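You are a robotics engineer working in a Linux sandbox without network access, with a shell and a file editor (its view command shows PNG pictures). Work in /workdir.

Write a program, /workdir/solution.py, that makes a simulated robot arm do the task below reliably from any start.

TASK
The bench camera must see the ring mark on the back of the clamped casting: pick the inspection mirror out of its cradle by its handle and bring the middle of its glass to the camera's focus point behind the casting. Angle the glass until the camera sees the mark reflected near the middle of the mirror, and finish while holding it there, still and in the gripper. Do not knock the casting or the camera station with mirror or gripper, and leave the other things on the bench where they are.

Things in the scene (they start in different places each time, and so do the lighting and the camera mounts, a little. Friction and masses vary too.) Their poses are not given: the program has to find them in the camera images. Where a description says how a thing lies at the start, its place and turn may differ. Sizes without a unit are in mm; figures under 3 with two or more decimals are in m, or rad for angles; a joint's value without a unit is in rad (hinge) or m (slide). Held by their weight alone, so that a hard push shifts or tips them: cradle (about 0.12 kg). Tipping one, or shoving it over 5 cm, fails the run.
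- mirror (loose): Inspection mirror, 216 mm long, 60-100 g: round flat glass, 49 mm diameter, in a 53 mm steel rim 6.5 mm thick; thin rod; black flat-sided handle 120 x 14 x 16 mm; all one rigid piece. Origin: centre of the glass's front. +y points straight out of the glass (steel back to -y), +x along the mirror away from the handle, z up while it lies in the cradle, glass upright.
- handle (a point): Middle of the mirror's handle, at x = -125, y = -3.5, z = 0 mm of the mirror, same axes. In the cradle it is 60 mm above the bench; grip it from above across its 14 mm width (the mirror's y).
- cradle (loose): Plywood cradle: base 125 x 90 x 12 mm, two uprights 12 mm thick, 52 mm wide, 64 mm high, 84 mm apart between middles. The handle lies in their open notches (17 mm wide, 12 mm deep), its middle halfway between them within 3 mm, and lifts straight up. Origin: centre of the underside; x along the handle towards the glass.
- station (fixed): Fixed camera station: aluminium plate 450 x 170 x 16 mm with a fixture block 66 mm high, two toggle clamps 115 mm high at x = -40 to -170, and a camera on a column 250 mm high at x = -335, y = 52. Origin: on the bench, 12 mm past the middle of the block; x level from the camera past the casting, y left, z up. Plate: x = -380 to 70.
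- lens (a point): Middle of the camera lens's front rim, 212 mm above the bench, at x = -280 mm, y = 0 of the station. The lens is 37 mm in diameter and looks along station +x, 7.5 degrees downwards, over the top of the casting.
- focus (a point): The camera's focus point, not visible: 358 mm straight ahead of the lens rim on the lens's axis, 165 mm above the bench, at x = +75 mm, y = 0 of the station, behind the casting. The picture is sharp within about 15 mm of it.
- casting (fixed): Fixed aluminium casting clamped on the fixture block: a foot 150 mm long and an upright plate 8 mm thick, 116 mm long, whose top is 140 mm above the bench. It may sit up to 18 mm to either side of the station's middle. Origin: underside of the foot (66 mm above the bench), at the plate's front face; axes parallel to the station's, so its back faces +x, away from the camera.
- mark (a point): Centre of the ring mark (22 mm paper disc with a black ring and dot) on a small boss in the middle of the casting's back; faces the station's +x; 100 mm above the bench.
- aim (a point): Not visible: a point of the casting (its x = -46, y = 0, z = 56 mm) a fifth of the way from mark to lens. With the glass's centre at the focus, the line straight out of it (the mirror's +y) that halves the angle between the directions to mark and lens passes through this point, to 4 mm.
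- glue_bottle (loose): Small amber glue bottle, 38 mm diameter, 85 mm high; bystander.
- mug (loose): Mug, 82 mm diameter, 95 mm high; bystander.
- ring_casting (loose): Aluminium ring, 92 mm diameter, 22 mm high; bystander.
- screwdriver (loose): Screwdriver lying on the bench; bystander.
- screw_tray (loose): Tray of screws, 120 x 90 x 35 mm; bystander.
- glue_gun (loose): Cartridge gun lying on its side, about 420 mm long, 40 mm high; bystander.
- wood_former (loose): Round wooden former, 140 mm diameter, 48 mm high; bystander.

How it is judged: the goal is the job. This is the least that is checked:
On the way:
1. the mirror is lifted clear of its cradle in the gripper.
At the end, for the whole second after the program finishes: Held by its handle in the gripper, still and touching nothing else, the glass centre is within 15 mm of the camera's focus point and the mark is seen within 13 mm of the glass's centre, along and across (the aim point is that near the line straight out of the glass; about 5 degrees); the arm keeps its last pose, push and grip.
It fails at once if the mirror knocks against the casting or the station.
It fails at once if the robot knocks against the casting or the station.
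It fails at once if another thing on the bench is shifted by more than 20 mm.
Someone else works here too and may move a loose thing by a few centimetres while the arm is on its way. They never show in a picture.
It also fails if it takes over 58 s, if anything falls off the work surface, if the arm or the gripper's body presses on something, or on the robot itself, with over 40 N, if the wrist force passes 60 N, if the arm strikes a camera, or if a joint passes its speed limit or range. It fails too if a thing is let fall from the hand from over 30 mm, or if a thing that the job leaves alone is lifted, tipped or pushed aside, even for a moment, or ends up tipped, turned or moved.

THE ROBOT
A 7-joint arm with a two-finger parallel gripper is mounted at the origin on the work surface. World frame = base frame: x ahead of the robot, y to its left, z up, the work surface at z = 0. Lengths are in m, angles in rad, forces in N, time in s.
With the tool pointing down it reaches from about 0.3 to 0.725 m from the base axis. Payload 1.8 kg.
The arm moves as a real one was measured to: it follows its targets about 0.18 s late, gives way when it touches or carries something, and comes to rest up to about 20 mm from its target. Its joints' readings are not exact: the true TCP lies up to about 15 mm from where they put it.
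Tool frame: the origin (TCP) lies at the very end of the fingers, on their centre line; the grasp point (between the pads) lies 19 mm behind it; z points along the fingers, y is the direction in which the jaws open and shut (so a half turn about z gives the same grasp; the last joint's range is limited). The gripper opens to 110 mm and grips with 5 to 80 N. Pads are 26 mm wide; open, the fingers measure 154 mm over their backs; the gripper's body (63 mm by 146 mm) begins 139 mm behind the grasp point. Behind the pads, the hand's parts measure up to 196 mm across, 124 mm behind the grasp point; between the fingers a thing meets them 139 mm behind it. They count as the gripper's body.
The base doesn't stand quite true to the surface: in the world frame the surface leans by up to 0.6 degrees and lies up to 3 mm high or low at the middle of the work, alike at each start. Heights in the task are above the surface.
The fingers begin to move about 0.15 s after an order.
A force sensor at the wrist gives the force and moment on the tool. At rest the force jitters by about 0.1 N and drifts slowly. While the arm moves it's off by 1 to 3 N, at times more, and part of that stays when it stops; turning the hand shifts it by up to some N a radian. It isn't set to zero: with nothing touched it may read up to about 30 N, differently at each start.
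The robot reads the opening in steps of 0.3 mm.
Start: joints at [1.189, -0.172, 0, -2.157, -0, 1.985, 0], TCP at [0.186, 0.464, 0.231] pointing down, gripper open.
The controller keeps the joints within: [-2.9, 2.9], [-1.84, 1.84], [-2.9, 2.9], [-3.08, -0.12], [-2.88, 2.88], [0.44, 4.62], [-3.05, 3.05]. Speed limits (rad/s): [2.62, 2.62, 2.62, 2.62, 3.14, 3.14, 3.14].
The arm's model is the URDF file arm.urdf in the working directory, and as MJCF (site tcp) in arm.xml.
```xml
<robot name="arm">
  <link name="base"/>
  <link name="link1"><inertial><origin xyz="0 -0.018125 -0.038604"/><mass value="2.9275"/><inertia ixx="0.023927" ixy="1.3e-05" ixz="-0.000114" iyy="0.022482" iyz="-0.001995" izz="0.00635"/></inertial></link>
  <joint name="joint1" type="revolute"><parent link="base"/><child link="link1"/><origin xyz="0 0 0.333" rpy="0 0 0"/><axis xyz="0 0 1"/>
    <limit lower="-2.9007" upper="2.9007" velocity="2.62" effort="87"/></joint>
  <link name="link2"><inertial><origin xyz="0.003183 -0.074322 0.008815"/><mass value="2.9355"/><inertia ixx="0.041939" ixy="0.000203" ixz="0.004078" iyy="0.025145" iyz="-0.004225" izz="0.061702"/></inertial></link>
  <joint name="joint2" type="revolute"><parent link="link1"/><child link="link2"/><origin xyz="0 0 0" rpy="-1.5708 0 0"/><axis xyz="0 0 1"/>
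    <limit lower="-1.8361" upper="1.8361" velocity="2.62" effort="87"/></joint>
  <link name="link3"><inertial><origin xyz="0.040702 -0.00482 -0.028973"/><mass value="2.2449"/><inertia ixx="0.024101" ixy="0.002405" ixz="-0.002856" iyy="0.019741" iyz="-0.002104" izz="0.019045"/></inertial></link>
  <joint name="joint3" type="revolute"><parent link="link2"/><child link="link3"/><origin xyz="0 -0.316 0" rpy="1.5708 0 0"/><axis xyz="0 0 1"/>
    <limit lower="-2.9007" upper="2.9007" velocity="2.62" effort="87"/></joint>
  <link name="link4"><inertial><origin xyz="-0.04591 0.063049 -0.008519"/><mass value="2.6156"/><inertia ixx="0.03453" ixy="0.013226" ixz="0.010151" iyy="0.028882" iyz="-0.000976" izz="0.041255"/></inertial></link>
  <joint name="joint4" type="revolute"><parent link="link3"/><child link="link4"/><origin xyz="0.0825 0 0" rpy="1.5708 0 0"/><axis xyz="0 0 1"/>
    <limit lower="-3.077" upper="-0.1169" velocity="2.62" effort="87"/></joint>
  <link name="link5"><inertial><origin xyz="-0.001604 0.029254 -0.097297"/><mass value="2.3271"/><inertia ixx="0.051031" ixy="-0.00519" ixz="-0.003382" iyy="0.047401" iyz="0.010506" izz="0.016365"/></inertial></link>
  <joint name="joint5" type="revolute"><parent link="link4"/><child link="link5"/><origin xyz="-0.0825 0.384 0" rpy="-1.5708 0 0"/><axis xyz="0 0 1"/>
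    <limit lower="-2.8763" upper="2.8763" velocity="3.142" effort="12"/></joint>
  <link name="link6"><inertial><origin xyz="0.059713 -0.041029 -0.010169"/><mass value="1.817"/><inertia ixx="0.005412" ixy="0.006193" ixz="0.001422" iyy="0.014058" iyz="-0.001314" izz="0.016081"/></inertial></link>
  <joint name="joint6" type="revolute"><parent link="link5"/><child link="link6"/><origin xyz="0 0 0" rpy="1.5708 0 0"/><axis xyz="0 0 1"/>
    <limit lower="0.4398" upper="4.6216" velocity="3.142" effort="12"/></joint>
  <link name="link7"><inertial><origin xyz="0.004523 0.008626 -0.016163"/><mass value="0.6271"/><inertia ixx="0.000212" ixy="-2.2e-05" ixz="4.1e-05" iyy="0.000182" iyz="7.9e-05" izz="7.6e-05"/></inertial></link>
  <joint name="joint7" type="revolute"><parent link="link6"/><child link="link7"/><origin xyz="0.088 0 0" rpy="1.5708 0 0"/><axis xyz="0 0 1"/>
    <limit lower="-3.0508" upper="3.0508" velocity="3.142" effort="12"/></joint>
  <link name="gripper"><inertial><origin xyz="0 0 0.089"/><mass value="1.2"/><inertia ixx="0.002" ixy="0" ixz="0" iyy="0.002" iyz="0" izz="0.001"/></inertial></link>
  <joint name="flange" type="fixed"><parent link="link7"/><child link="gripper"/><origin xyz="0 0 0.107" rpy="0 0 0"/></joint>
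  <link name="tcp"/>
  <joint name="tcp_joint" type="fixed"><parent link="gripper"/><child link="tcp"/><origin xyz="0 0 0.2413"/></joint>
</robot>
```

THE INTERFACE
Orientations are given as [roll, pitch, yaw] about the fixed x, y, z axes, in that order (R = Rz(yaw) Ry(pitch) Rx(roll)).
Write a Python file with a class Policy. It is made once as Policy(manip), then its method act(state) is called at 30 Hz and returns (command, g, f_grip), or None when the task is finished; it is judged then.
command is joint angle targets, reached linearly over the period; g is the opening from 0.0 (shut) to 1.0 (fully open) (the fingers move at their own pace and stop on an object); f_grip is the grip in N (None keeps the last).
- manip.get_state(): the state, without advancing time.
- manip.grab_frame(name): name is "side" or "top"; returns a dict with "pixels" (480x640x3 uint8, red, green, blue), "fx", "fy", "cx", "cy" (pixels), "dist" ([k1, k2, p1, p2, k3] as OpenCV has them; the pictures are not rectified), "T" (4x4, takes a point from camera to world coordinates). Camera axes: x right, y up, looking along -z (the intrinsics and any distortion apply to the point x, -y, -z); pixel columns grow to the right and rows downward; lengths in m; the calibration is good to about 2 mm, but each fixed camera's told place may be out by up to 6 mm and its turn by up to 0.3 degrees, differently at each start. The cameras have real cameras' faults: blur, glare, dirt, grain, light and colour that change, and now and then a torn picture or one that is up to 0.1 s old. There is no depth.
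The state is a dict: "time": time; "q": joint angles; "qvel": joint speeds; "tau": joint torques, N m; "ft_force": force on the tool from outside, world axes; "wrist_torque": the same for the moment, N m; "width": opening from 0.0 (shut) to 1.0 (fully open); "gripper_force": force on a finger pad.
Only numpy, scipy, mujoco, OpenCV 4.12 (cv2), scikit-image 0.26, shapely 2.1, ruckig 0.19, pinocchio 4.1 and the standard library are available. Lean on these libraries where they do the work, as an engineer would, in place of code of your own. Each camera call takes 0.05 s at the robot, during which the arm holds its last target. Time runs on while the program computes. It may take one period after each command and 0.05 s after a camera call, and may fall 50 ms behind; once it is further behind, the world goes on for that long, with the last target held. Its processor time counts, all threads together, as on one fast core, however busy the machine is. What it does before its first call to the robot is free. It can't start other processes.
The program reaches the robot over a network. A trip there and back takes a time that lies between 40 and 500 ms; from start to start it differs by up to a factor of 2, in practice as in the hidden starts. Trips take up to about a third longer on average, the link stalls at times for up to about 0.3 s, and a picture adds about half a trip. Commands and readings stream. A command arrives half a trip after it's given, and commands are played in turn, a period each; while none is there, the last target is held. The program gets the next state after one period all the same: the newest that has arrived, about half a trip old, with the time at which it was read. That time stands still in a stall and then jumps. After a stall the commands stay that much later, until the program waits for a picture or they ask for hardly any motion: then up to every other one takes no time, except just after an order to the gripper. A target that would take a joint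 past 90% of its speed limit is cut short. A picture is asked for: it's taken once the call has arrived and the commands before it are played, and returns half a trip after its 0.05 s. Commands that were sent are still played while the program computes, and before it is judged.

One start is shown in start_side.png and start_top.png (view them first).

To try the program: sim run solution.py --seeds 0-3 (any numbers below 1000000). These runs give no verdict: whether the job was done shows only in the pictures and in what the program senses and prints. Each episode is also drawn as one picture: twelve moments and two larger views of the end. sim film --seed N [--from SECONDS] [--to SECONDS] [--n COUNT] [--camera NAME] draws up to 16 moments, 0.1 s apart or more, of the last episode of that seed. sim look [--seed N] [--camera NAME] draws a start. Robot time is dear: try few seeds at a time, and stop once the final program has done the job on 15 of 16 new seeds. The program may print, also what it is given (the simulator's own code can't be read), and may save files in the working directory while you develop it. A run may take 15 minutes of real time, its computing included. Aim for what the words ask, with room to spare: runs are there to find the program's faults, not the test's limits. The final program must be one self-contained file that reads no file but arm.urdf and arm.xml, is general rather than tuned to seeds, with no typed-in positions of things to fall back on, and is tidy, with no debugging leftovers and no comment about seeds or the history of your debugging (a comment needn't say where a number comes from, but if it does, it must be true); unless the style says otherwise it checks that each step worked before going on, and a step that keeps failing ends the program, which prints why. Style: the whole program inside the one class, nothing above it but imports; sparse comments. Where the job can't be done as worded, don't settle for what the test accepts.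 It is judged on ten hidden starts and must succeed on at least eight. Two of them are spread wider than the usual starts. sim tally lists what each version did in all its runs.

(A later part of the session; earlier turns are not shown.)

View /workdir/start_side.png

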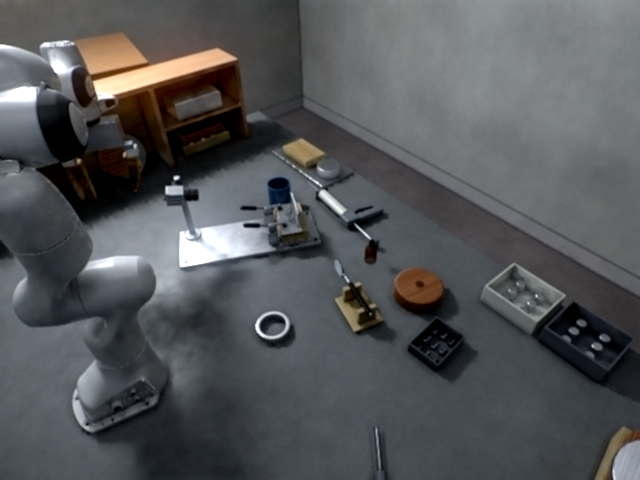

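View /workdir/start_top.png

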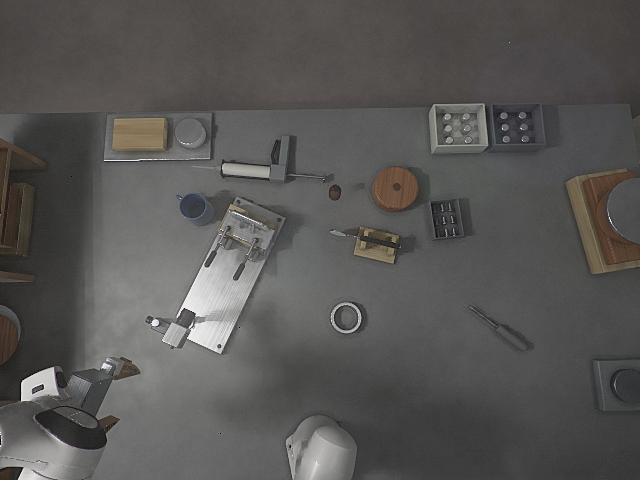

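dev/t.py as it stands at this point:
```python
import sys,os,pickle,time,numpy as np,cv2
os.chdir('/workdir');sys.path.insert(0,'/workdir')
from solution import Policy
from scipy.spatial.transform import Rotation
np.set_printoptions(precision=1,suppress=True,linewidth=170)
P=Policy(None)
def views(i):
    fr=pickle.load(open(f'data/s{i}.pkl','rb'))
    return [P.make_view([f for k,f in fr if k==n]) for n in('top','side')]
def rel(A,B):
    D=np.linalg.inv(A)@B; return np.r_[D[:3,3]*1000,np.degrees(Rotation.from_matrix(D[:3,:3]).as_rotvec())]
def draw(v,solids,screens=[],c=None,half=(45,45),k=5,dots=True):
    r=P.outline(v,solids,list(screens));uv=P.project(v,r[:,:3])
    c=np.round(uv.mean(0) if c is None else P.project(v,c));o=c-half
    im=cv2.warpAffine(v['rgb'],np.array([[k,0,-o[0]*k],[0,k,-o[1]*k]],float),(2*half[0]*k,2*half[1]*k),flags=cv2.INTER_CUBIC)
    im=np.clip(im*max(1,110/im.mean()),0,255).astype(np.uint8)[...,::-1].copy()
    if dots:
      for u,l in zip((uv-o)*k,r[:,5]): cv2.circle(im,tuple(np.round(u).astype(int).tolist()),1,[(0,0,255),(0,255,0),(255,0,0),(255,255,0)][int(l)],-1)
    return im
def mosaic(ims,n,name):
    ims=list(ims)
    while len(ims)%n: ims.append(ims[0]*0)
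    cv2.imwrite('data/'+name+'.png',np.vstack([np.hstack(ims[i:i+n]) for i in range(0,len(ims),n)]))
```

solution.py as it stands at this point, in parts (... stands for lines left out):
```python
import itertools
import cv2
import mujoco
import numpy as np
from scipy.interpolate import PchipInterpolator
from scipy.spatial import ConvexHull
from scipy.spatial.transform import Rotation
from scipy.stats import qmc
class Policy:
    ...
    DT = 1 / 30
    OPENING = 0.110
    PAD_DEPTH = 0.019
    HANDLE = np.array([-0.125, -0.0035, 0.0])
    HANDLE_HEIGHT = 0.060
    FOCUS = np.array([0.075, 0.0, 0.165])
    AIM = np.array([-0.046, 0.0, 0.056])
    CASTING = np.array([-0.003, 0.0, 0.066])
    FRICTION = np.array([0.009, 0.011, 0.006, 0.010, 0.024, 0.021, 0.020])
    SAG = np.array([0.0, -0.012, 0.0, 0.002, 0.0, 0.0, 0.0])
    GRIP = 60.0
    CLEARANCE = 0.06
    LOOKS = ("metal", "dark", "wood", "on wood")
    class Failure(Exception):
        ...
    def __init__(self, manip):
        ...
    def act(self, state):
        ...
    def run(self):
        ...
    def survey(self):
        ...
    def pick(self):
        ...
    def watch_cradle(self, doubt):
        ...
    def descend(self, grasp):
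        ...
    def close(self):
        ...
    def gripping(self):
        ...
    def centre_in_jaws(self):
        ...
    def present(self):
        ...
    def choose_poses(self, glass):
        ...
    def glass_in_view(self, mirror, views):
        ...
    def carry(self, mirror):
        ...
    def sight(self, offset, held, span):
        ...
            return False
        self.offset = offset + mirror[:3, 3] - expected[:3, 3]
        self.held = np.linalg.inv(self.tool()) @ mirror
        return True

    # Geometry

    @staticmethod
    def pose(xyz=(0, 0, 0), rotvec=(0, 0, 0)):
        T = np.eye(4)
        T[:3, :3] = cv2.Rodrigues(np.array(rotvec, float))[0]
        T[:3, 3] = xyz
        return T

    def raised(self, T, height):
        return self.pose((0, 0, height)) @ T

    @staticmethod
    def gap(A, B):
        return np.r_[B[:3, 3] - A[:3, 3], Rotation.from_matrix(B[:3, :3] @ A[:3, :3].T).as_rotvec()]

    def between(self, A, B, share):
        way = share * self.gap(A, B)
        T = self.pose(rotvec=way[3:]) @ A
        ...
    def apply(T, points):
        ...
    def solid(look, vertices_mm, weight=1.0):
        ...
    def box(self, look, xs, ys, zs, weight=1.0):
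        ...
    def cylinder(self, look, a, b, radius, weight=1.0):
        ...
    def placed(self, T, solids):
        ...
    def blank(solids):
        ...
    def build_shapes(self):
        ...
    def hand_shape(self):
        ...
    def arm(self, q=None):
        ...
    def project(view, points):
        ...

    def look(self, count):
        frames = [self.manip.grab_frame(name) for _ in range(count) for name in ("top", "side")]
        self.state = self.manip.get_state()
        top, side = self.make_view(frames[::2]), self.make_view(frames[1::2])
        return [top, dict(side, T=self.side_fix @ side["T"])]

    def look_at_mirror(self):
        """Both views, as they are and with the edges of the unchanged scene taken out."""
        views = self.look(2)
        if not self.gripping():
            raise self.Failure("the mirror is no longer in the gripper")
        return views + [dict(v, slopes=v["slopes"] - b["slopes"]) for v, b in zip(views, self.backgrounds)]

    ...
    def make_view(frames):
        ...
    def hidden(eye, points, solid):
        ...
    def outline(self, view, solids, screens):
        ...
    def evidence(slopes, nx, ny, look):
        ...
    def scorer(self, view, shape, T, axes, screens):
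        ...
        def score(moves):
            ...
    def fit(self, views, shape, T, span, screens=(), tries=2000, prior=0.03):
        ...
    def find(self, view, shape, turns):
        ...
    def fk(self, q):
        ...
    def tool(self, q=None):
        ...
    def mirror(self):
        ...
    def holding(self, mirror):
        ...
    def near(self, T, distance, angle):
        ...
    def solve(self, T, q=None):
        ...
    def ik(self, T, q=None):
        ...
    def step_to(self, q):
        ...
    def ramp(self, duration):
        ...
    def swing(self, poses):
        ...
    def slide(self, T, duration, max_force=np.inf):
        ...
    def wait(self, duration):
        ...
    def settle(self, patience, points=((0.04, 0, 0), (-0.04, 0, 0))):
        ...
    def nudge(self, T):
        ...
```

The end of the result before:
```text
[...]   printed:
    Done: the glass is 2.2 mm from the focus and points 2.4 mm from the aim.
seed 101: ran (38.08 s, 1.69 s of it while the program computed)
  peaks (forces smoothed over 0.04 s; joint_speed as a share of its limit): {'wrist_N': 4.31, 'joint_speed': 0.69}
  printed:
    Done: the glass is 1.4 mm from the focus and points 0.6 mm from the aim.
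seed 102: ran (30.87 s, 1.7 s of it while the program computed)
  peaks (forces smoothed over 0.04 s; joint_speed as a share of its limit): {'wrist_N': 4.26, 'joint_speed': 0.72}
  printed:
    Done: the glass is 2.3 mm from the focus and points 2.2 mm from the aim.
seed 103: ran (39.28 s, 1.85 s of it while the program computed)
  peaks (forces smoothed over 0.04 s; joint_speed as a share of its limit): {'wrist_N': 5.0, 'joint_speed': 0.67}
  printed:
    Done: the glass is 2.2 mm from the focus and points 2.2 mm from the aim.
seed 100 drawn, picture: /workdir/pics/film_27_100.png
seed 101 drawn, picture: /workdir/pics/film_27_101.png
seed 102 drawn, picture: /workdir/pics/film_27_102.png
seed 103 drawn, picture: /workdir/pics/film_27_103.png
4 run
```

```bash
cd /workdir; cat > dev/ends.py <<'E'
import cv2,glob,sys,numpy as np
R=[]
for s in sys.argv[1:]:
    a=cv2.imread(sorted(glob.glob(f'/workdir/pics/film_*_{s}.png'))[-1]);z=lambda i:cv2.resize(i,(480,400),interpolation=cv2.INTER_CUBIC)
    r=np.hstack([z(a[70:200,90:246]),z(a[520:650,990:1146]),z(a[790:990,170:410]),z(a[780:980,790:1030])]);cv2.putText(r,s,(5,25),0,.8,(0,255,255),2);R.append(r)
cv2.imwrite('/workdir/data/a.png',np.vstack(R))
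E
python dev/ends.py 100 101 102 103
```

View /workdir/data/a.png

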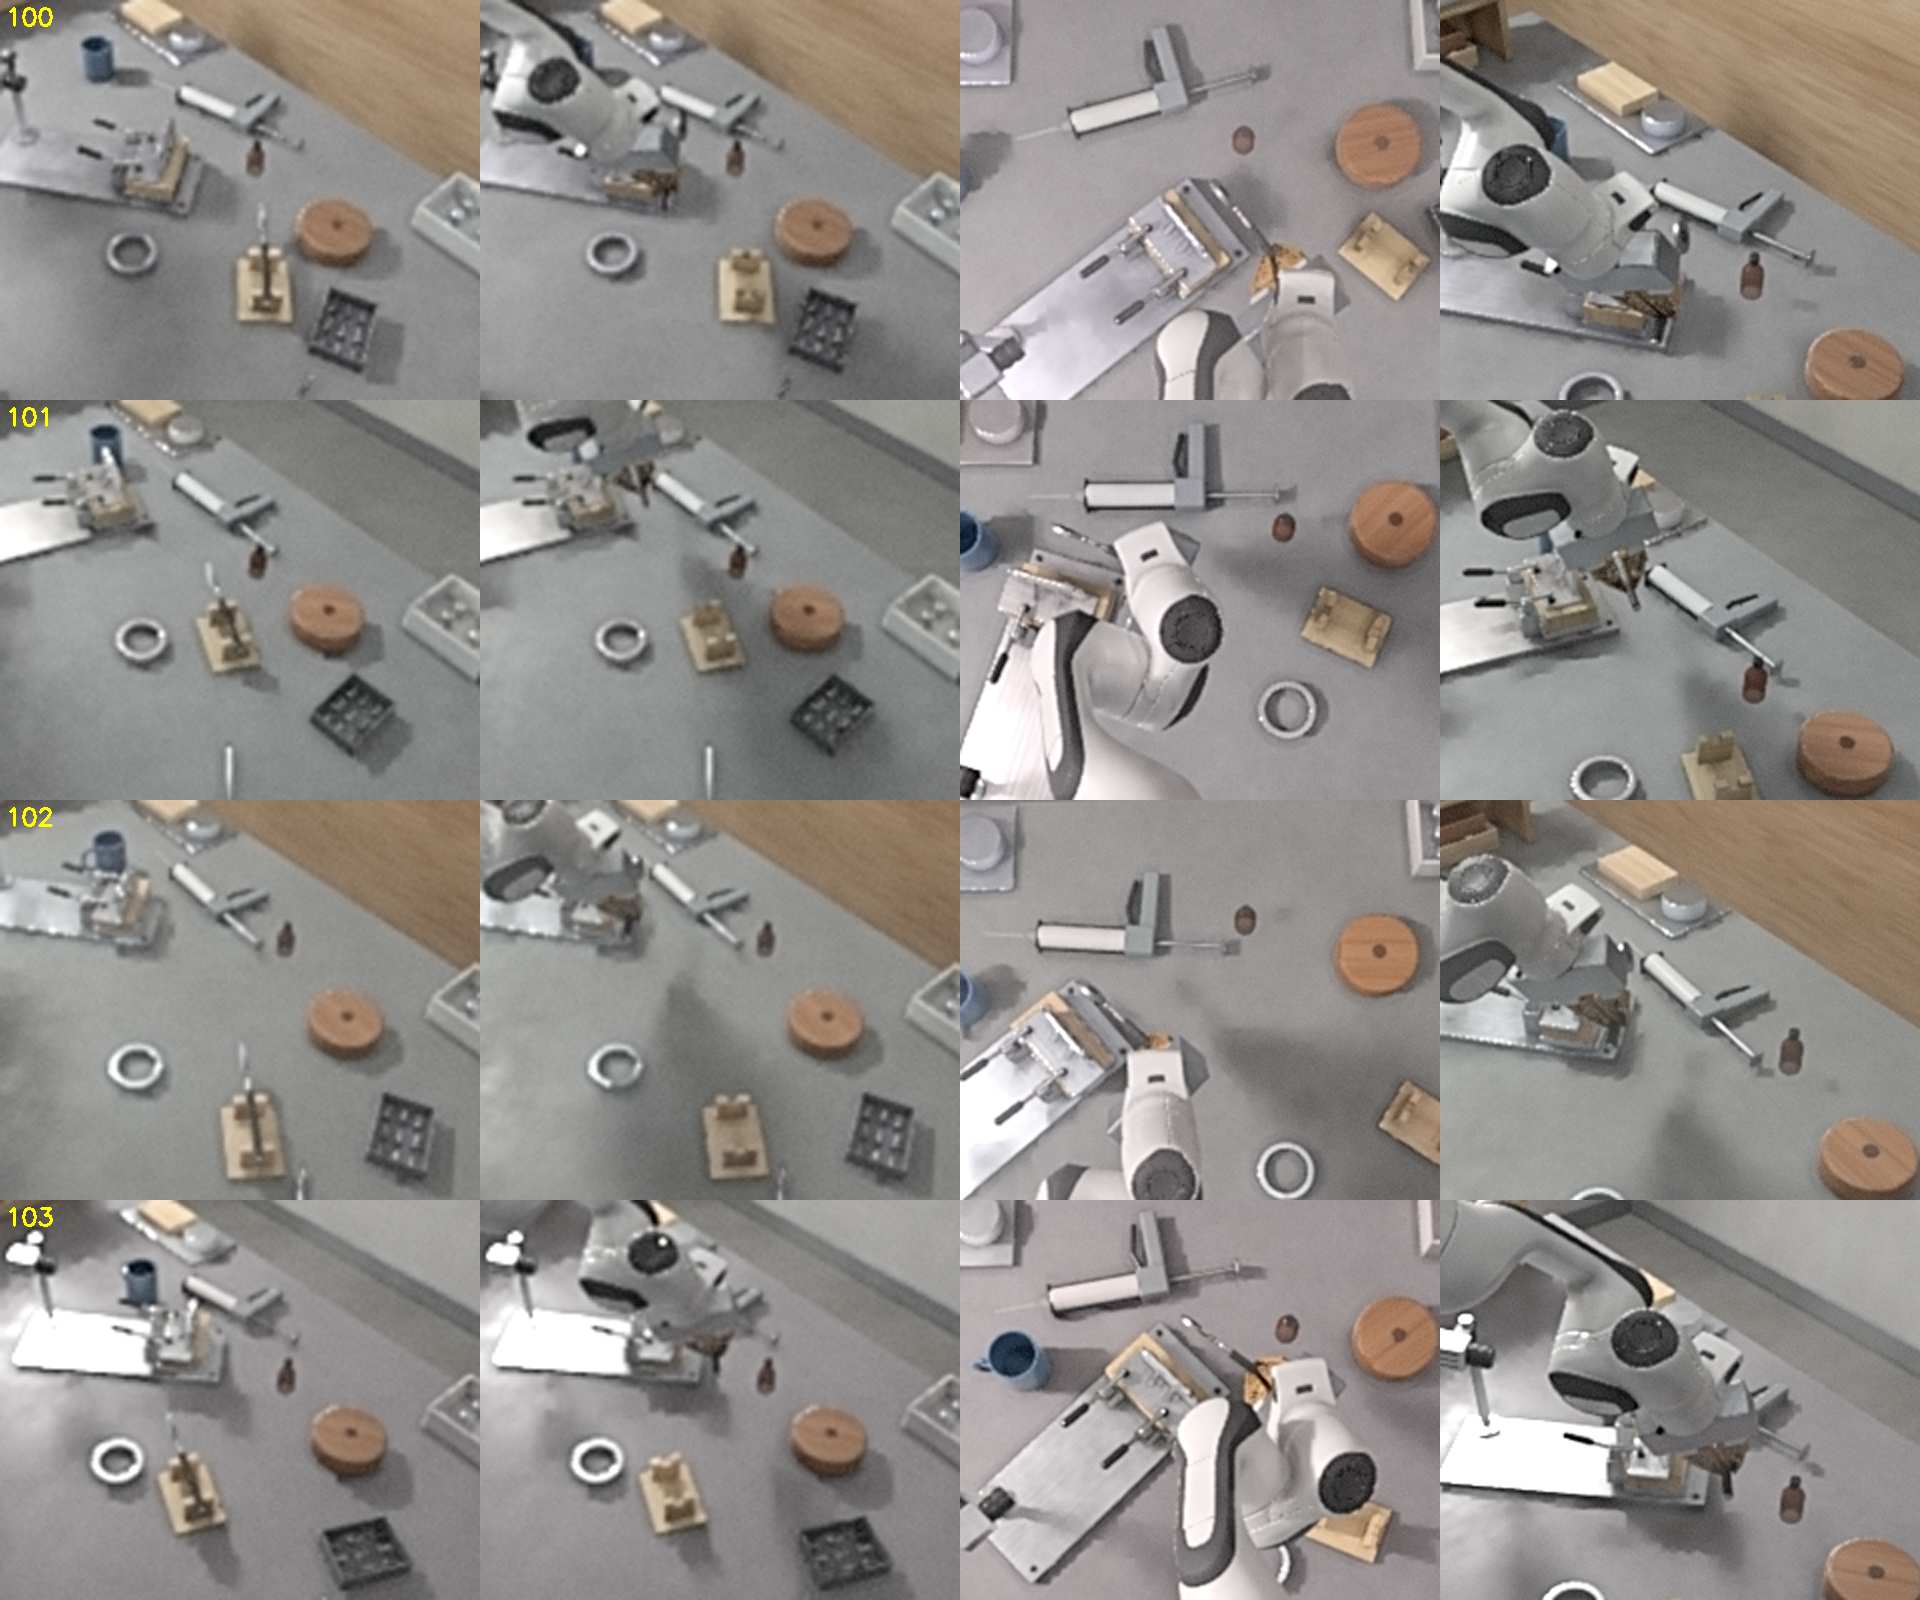

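```bash
cd /workdir; sim run solution.py --seeds 104-109 | grep -v drawn; python dev/ends.py 104 105 106 107 108 109
```

View /workdir/data/a.png

```text
seed 104: ran (36.95 s, 2.24 s of it while the program computed)
  peaks (forces smoothed over 0.04 s; joint_speed as a share of its limit): {'wrist_N': 3.13, 'joint_speed': 0.66}
  printed:
    Done: the glass is 0.3 mm from the focus and points 0.4 mm from the aim.
seed 105: ran (33.57 s, 1.88 s of it while the program computed)
  peaks (forces smoothed over 0.04 s; joint_speed as a share of its limit): {'wrist_N': 2.85, 'joint_speed': 0.66}
  printed:
    Done: the glass is 0.9 mm from the focus and points 0.2 mm from the aim.
seed 106: ran (38.22 s, 1.96 s of it while the program computed)
  peaks (forces smoothed over 0.04 s; joint_speed as a share of its limit): {'wrist_N': 2.98, 'joint_speed': 0.68}
  printed:
    Done: the glass is 2.3 mm from the focus and points 1.0 mm from the aim.
seed 107: ran (37.81 s, 1.85 s of it while the program computed)
  peaks (forces smoothed over 0.04 s; joint_speed as a share of its limit): {'wrist_N': 3.07, 'joint_speed': 0.68}
  printed:
    Done: the glass is 1.6 mm from the focus and points 0.4 mm from the aim.
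seed 108: ran (33.3 s, 2.12 s of it while the program computed)
  peaks (forces smoothed over 0.04 s; joint_speed as a share of its limit): {'wrist_N': 3.0, 'joint_speed': 0.68}
  printed:
    Done: the glass is 0.7 mm from the focus and points 0.8 mm from the aim.
seed 109: ran (38.38 s, 1.92 s of it while the program computed)
  peaks (forces smoothed over 0.04 s; joint_speed as a share of its limit): {'wrist_N': 2.95, 'joint_speed': 0.67}
  printed:
    Done: the glass is 0.6 mm from the focus and points 0.4 mm from the aim.
6 run
```

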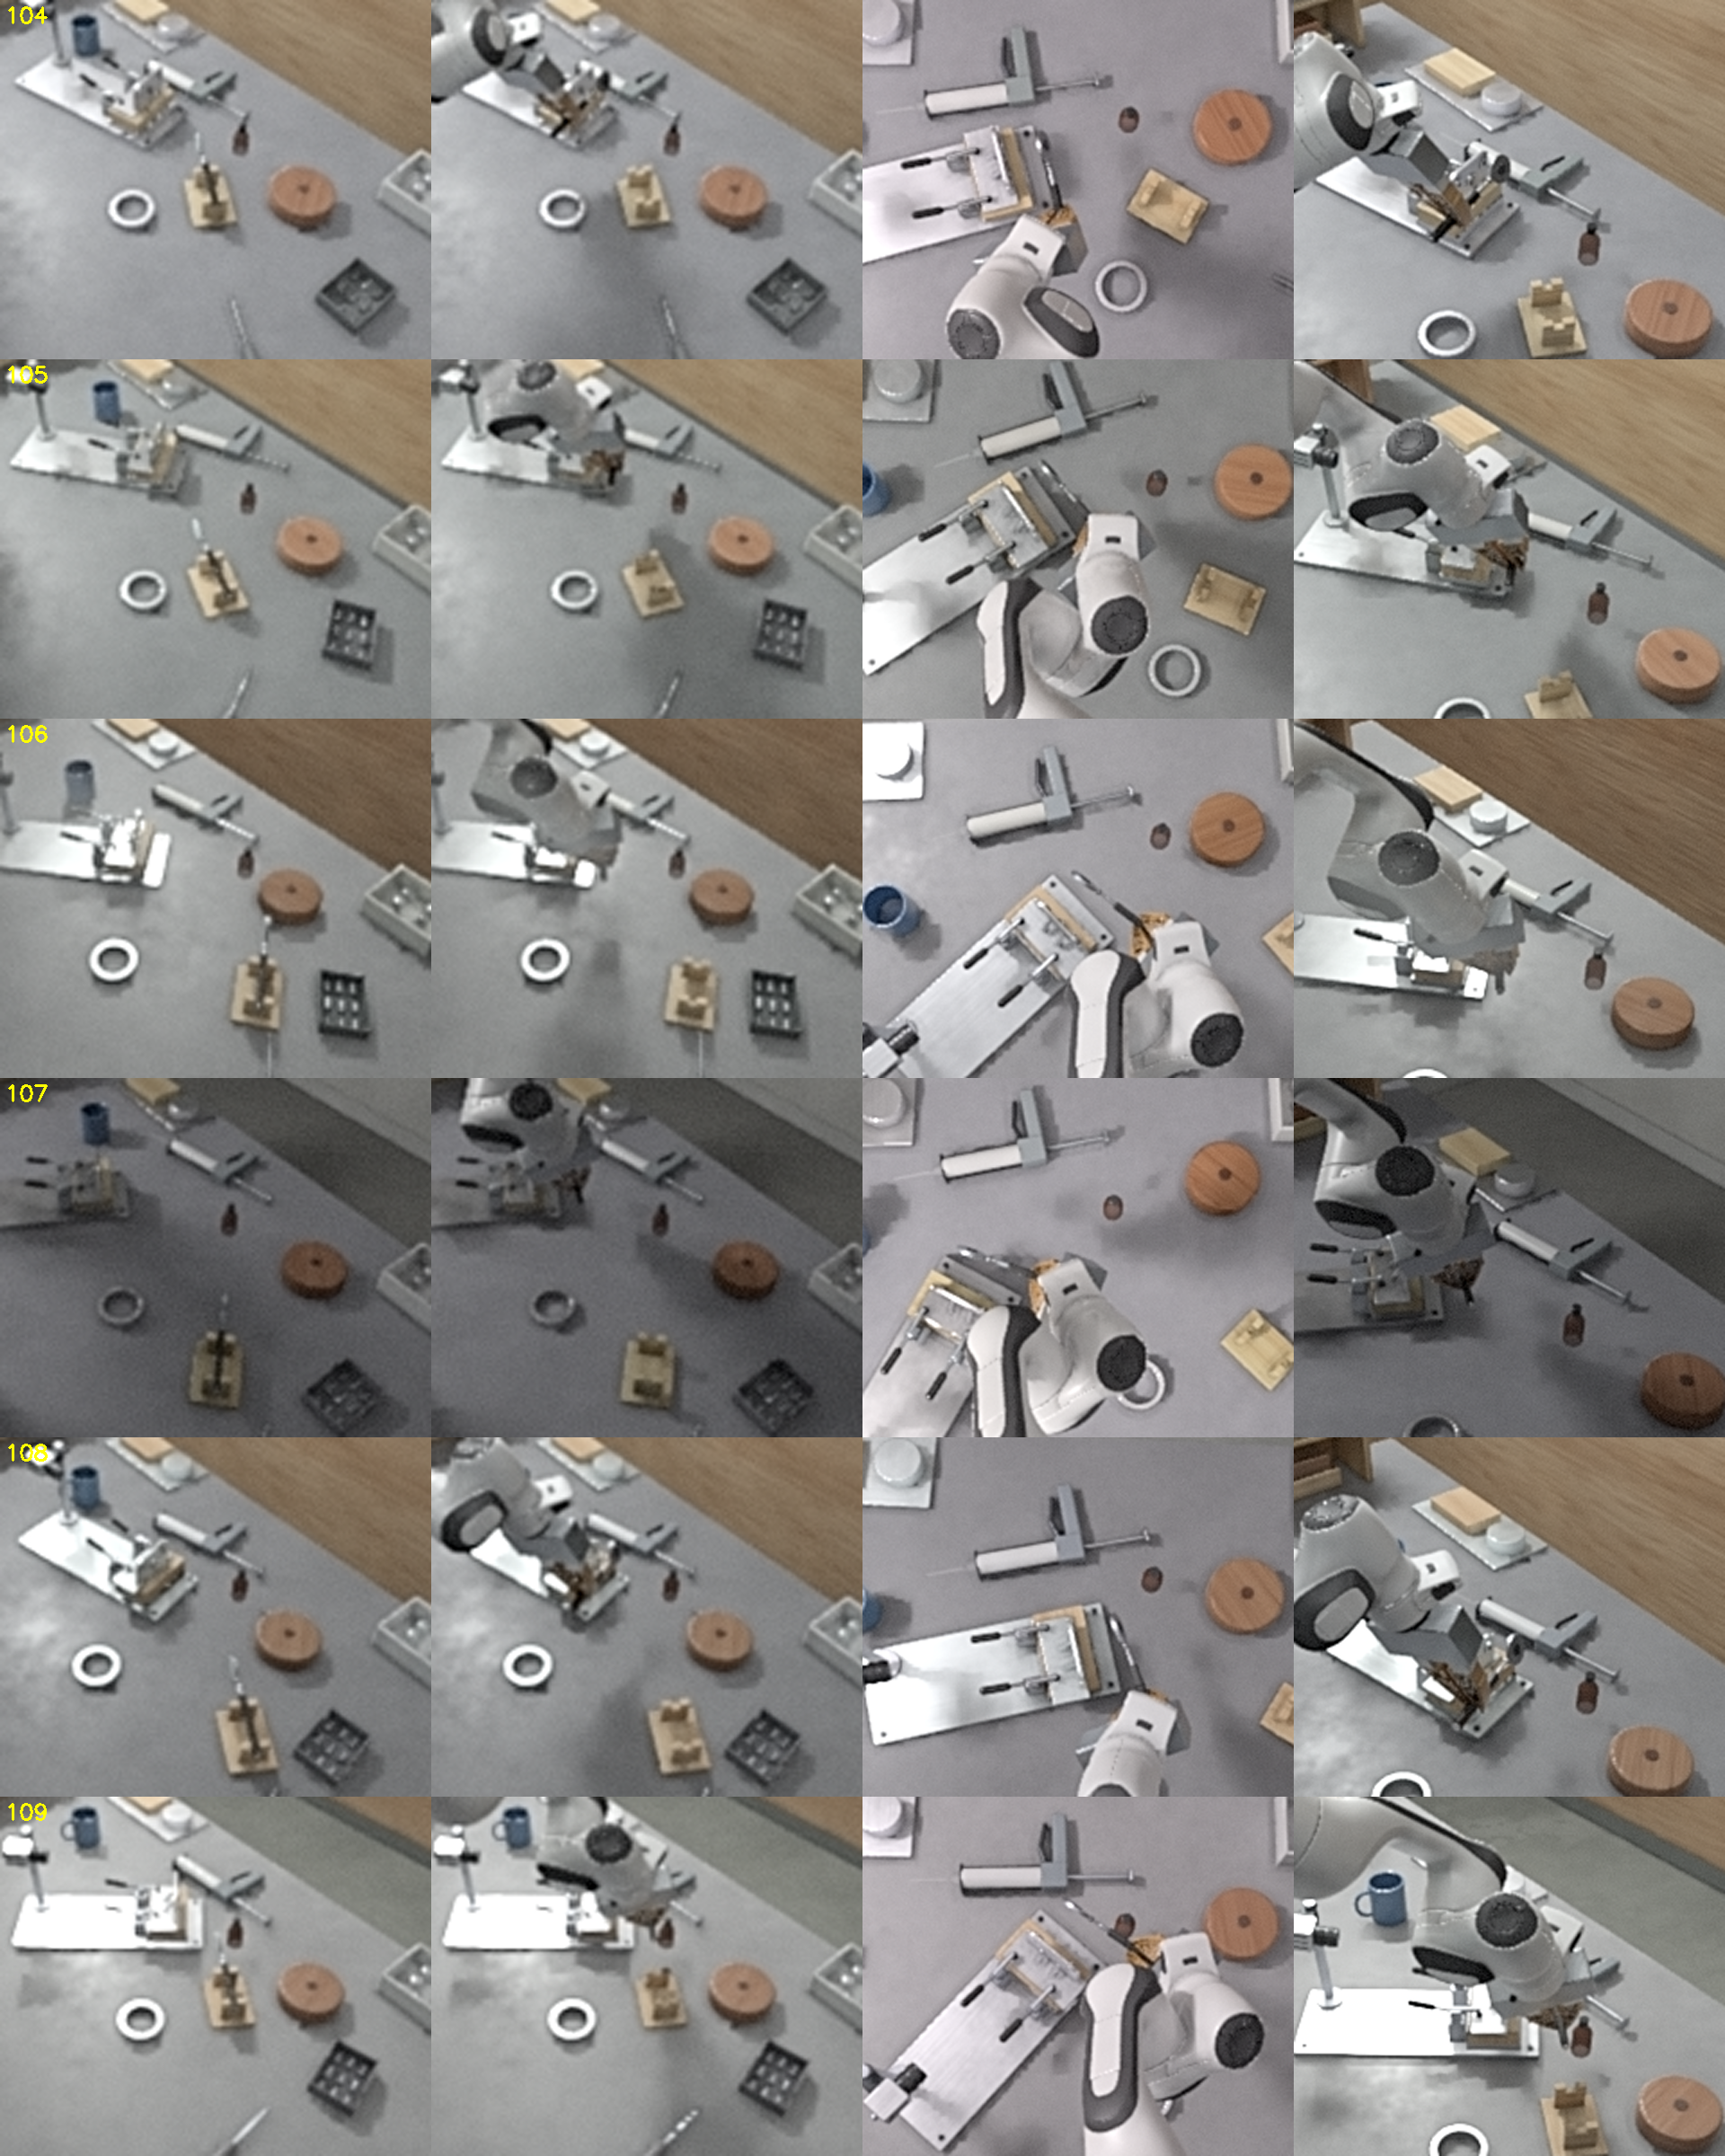

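```bash
cd /workdir; sim run solution.py --seeds 110-115 | grep -v drawn; python dev/ends.py 110 111 112 113 114 115; sim tally
```

View /workdir/data/a.png

```text
seed 110: ran (34.67 s, 2.04 s of it while the program computed)
  peaks (forces smoothed over 0.04 s; joint_speed as a share of its limit): {'wrist_N': 3.07, 'joint_speed': 0.68}
  printed:
    Done: the glass is 0.5 mm from the focus and points 0.5 mm from the aim.
seed 111: ran (34.27 s, 1.99 s of it while the program computed)
  peaks (forces smoothed over 0.04 s; joint_speed as a share of its limit): {'wrist_N': 6.04, 'joint_speed': 0.68}
  printed:
    Done: the glass is 1.7 mm from the focus and points 2.0 mm from the aim.
seed 112: ran (34.05 s, 1.79 s of it while the program computed)
  peaks (forces smoothed over 0.04 s; joint_speed as a share of its limit): {'wrist_N': 2.74, 'joint_speed': 0.66}
  printed:
    Done: the glass is 2.9 mm from the focus and points 1.7 mm from the aim.
seed 113: ran (33.86 s, 1.88 s of it while the program computed)
  peaks (forces smoothed over 0.04 s; joint_speed as a share of its limit): {'wrist_N': 2.98, 'joint_speed': 0.68}
  printed:
    Done: the glass is 1.1 mm from the focus and points 0.5 mm from the aim.
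seed 114: ran (32.31 s, 1.88 s of it while the program computed)
  peaks (forces smoothed over 0.04 s; joint_speed as a share of its limit): {'wrist_N': 2.88, 'joint_speed': 0.67}
  printed:
    Done: the glass is 2.5 mm from the focus and points 2.8 mm from the aim.
seed 115: ran (37.3 s, 1.79 s of it while the program computed)
  peaks (forces smoothed over 0.04 s; joint_speed as a share of its limit): {'wrist_N': 3.02, 'joint_speed': 0.67}
  printed:
    Done: the glass is 2.0 mm from the focus and points 1.7 mm from the aim.
6 run
version 1, dev/grab.py: 2 runs, on seeds 0-1; peak wrist force 0 N, highest fall 0 mm, largest shift of a thing to be left alone 0 mm
version 2, dev/grab.py: 8 runs, on seeds 2-9; peak wrist force 0 N, highest fall 0 mm, largest shift of a thing to be left alone 0 mm
version 3, dev/explore.py: 2 runs, on seeds 3-4; peak wrist force 6 N, highest fall 0 mm, largest shift of a thing to be left alone 0 mm
version 4, dev/logged.py: 3 runs, on seeds 0-2; peak wrist force 4 N, highest fall 0 mm, largest shift of a thing to be left alone 0 mm
version 5, dev/logged.py: 4 runs, on seeds 4-7; peak wrist force 6 N, highest fall 0 mm, largest shift of a thing to be left alone 0 mm
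version 6, dev/logged.py: 4 runs, on seeds 10-13; peak wrist force 7 N, highest fall 0 mm, largest shift of a thing to be left alone 0 mm
version 7, solution.py as it stands: 16 runs, on seeds 100-115; peak wrist force 6 N, highest fall 0 mm, largest shift of a thing to be left alone 0 mm
```

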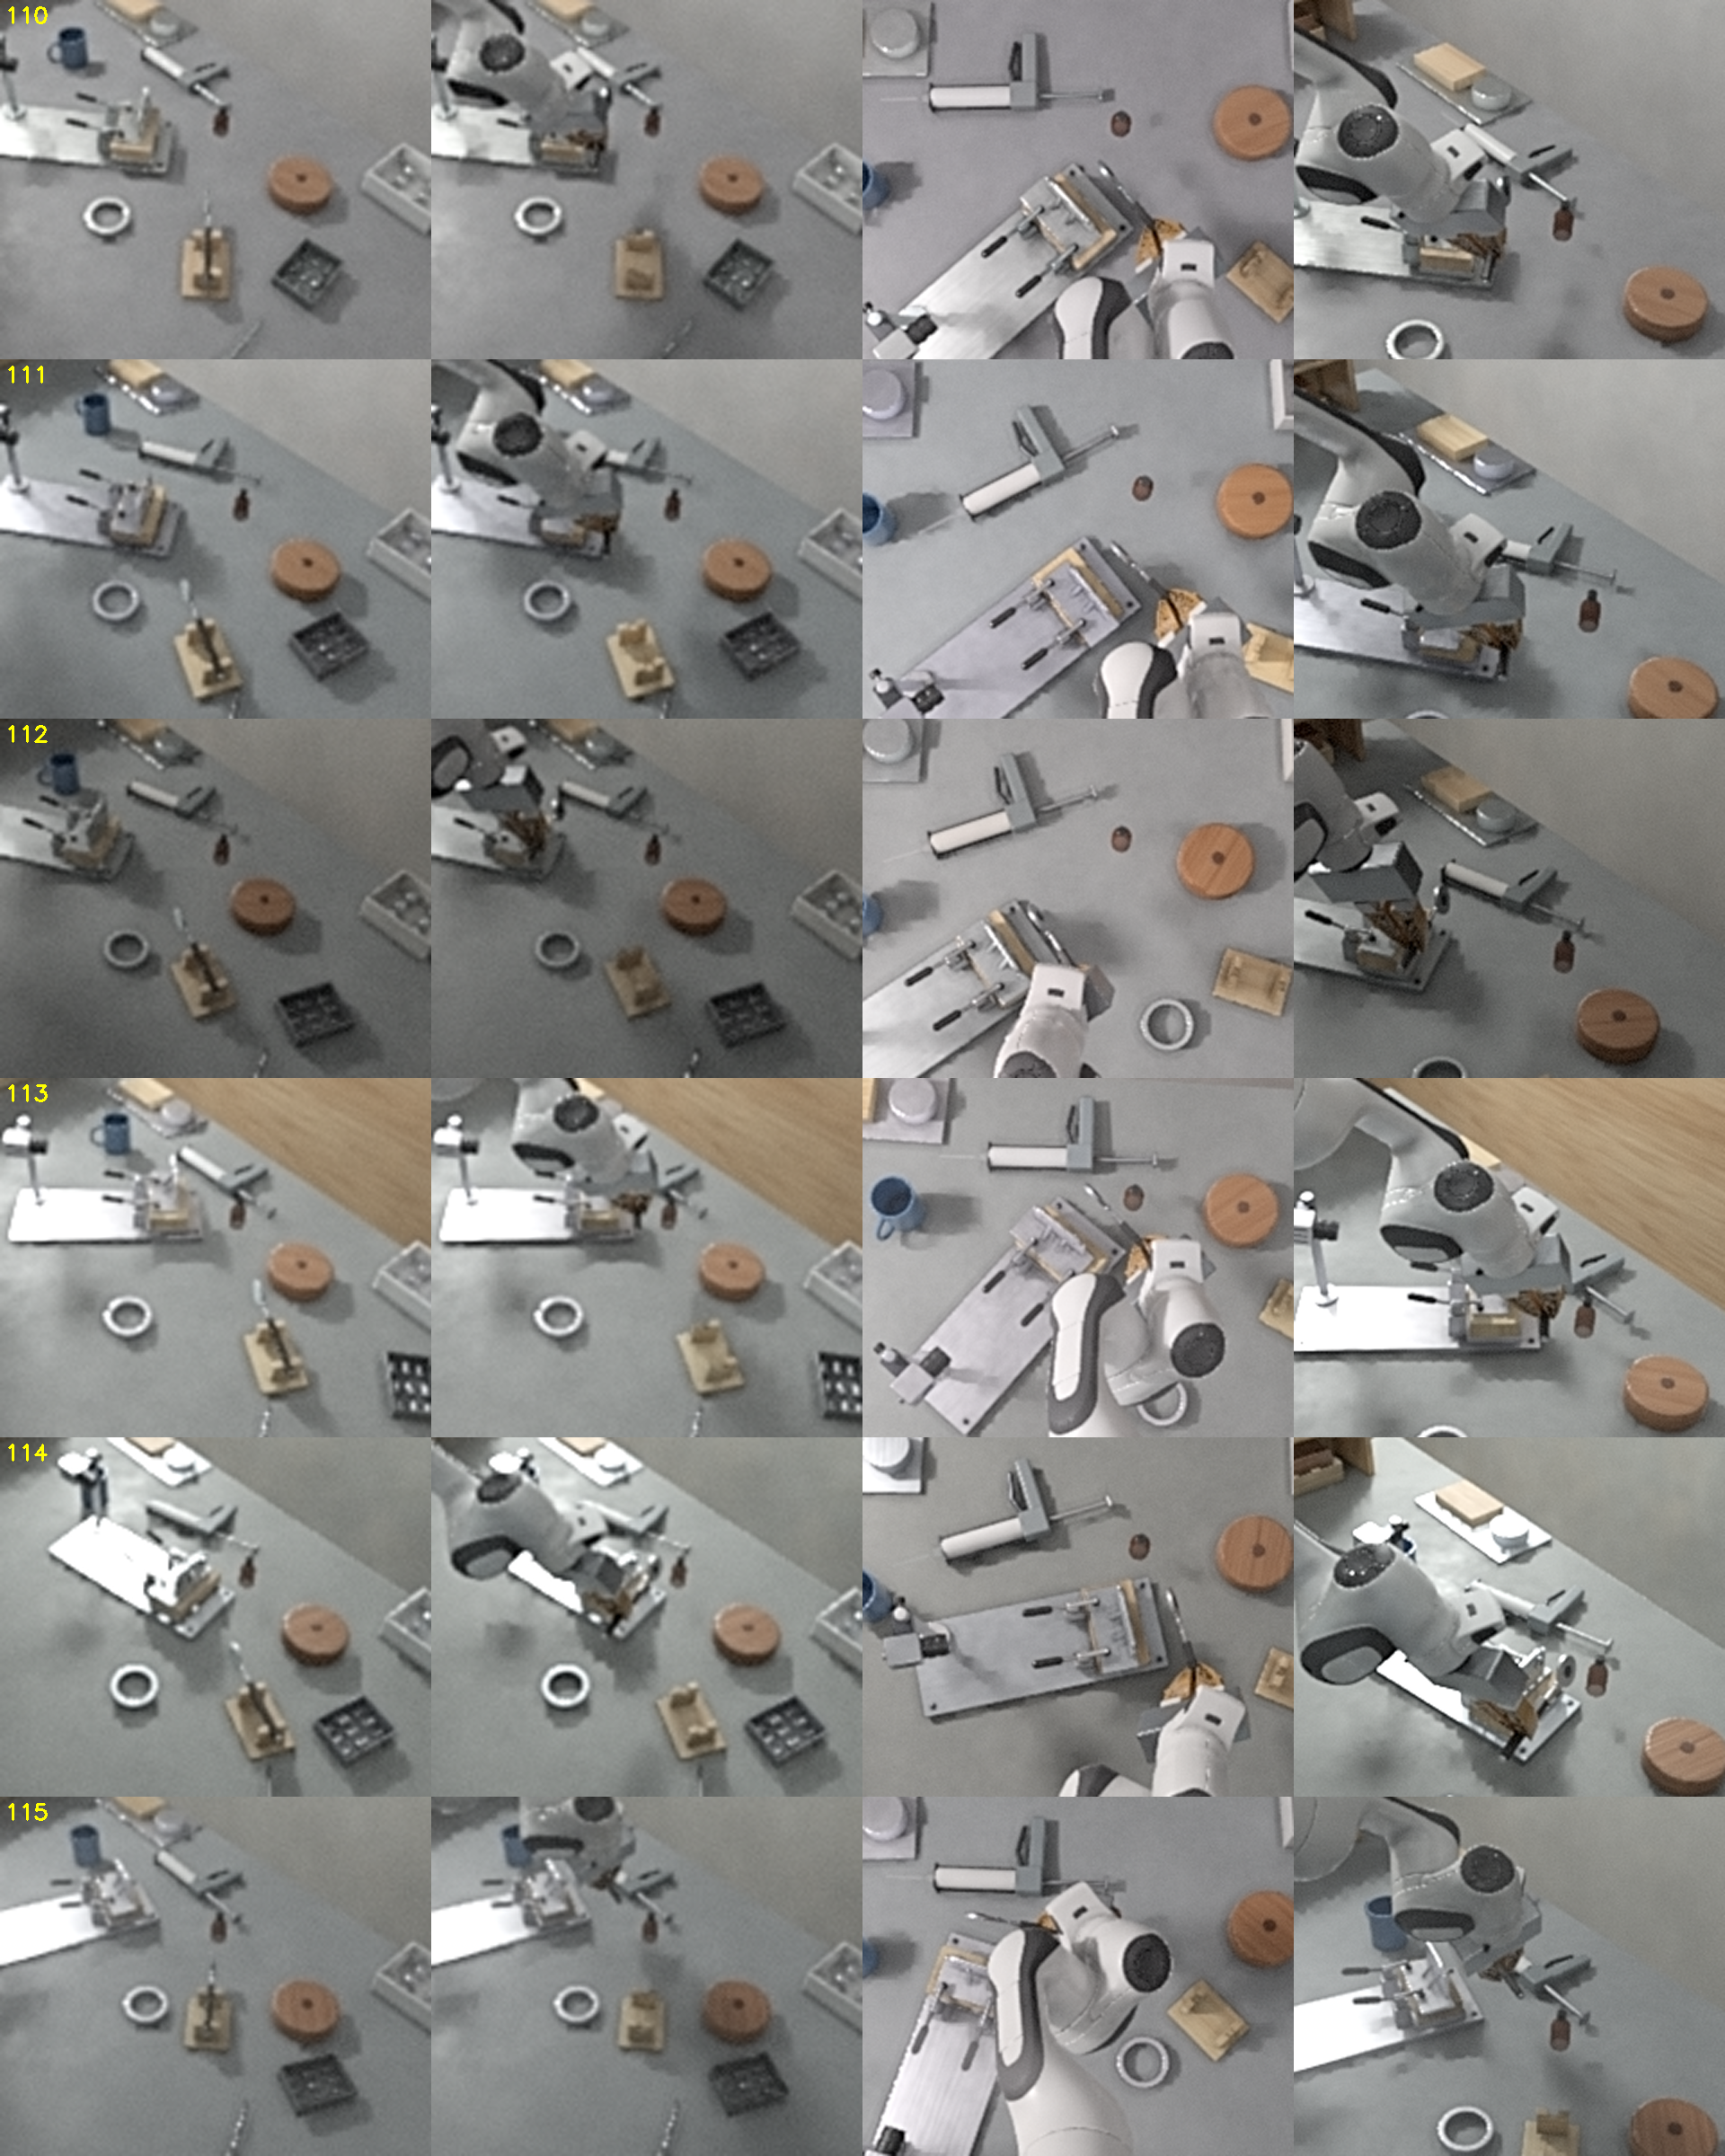

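```bash
cd /workdir; cat > dev/mock.py <<'E'
from t import *
for case in('moved at hover','moved at descent','bump','empty once','always empty'):
    p=Policy(None);q=np.array([1.189,-.172,0,-2.157,0,1.985,0]);p.q=q;p.cradle=p.pose((.5,-.3,0),(0,0,.9));n=[0]
    def watch(d):
        n[0]+=1
        if (case,n[0]) in(('moved at hover',1),('moved at descent',2)):p.cradle=p.cradle@p.pose((.03,.025,0),(0,0,.15))
    p.watch_cradle=watch;p.steps=p.pick();g=1;t=0;v=0
    while True:
        empty=case=='always empty' or case=='empty once' and n[0]<3
        f=np.array([0,0,10.*(case=='bump' and n[0]==1 and p.fk(q)[2,3]<.065)])
        r=p.act(dict(time=t,q=q,qvel=q*0,ft_force=f,width=max(g,0 if empty else .105),gripper_force=60*(g<.1)))
        if r is None:break
        v=max(v,abs(p.q-q).max()*30);q=p.q.copy();g=r[1];t+=1/30
    print(case,'looks',n[0],'t',round(t,1),'vmax',round(v,2),p.apply(p.held,p.HANDLE)*1000 if hasattr(p,'held') else None)
E
python dev/mock.py; sed -n '250,$p' solution.py | grep -n '#\|"""\|print'; wc -l solution.py; sim tally | tail -1
```

```text
moved at hover looks 3 t 12.0 vmax 1.78 [ -0.   0. -19.]
moved at descent looks 4 t 14.8 vmax 1.78 [ -0.   0. -19.]
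bump looks 3 t 13.7 vmax 1.78 [ -0.   0. -19.]
empty once looks 4 t 17.5 vmax 1.78 [ -0.   0. -19.]
Stopped: the handle could not be gripped.
always empty looks 8 t 32.7 vmax 1.78 None
39:        """Each thing is a list of convex solids, in mm in its own frame; those with no look only hide others."""
103:    # Vision
122:        """Both views, as they are and with the edges of the unchanged scene taken out."""
130:        """Merges frames; "slopes" holds the x and y gradients of log brightness, then of yellowness."""
150:        """Visible silhouette samples: rows of point (3), outward image normal (2), look and weight."""
177:        """How well the gradients agree with an edge of that look and outward normal."""
186:        """Returns a function giving the edge evidence for small moves of T, and the most it can give."""
204:        """Best pose within about +-span (x, y, z and turns, in T's own axes) of T, and its mean edge evidence."""
223:        """Searches the whole bench for a thing by sliding its plan outline over the rectified picture."""
254:    # Motion
264:        """The tool's pose by the joint readings (or by q), with the offset that the cameras found."""
278:        """Joint angles for tool pose T with joint 3 kept still, or None."""
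303:        """Advances the target; each moving joint is led by the lag that its friction causes."""
314:        """Moves smoothly through the poses in joint space."""
322:        """Moves the tool in a straight line; tells whether it got there without meeting max_force."""
336:        """Lets the arm catch up, then urges stuck joints on until these points of the tool rest on target."""
351:        """A correction too small for the friction lead."""
602 solution.py
version 7, solution.py as it stands: 16 runs, on seeds 100-115; peak wrist force 6 N, highest fall 0 mm, largest shift of a thing to be left alone 0 mm
```

```bash
cd /workdir; cp solution.py dev/tested.py; python - <<'E'
import re
s=open('solution.py').read()
if 'def look_at_mirror' in s:
    a=s.index("    def look_at_mirror");b=s.index("    @staticmethod\n    def make_view");s=s[:a]+s[b:];open('solution.py','w').write(s)
print('unused:',[n for n in re.findall(r'def (\w+)',s)+re.findall(r'^    ([A-Z_]+) =',s,re.M) if len(re.findall(r'\b'+n+r'\b',s))<2])
E
diff dev/tested.py solution.py; sim run solution.py --seeds 116; sim tally | tail -2
```

```text
unused: ['__init__', 'act']
370,376d369
<     def look_at_mirror(self):
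<         """Both views, as they are and with the edges of the unchanged scene taken out."""
<         views = self.look(2)
<         if not self.gripping():
<             raise self.Failure("the mirror is no longer in the gripper")
<         return views + [dict(v, slopes=v["slopes"] - b["slopes"]) for v, b in zip(views, self.backgrounds)]
< 
seed 116: ran (30.52 s, 1.78 s of it while the program computed)
  peaks (forces smoothed over 0.04 s; joint_speed as a share of its limit): {'wrist_N': 3.12, 'joint_speed': 0.69}
  printed:
    Done: the glass is 2.5 mm from the focus and points 1.8 mm from the aim.
seed 116 drawn, picture: /workdir/pics/film_40_116.png
1 run
version 7, solution.py: 16 runs, on seeds 100-115; peak wrist force 6 N, highest fall 0 mm, largest shift of a thing to be left alone 0 mm
version 8, solution.py as it stands: 1 runs, on seeds 116; peak wrist force 3 N, highest fall 0 mm, largest shift of a thing to be left alone 0 mm
```

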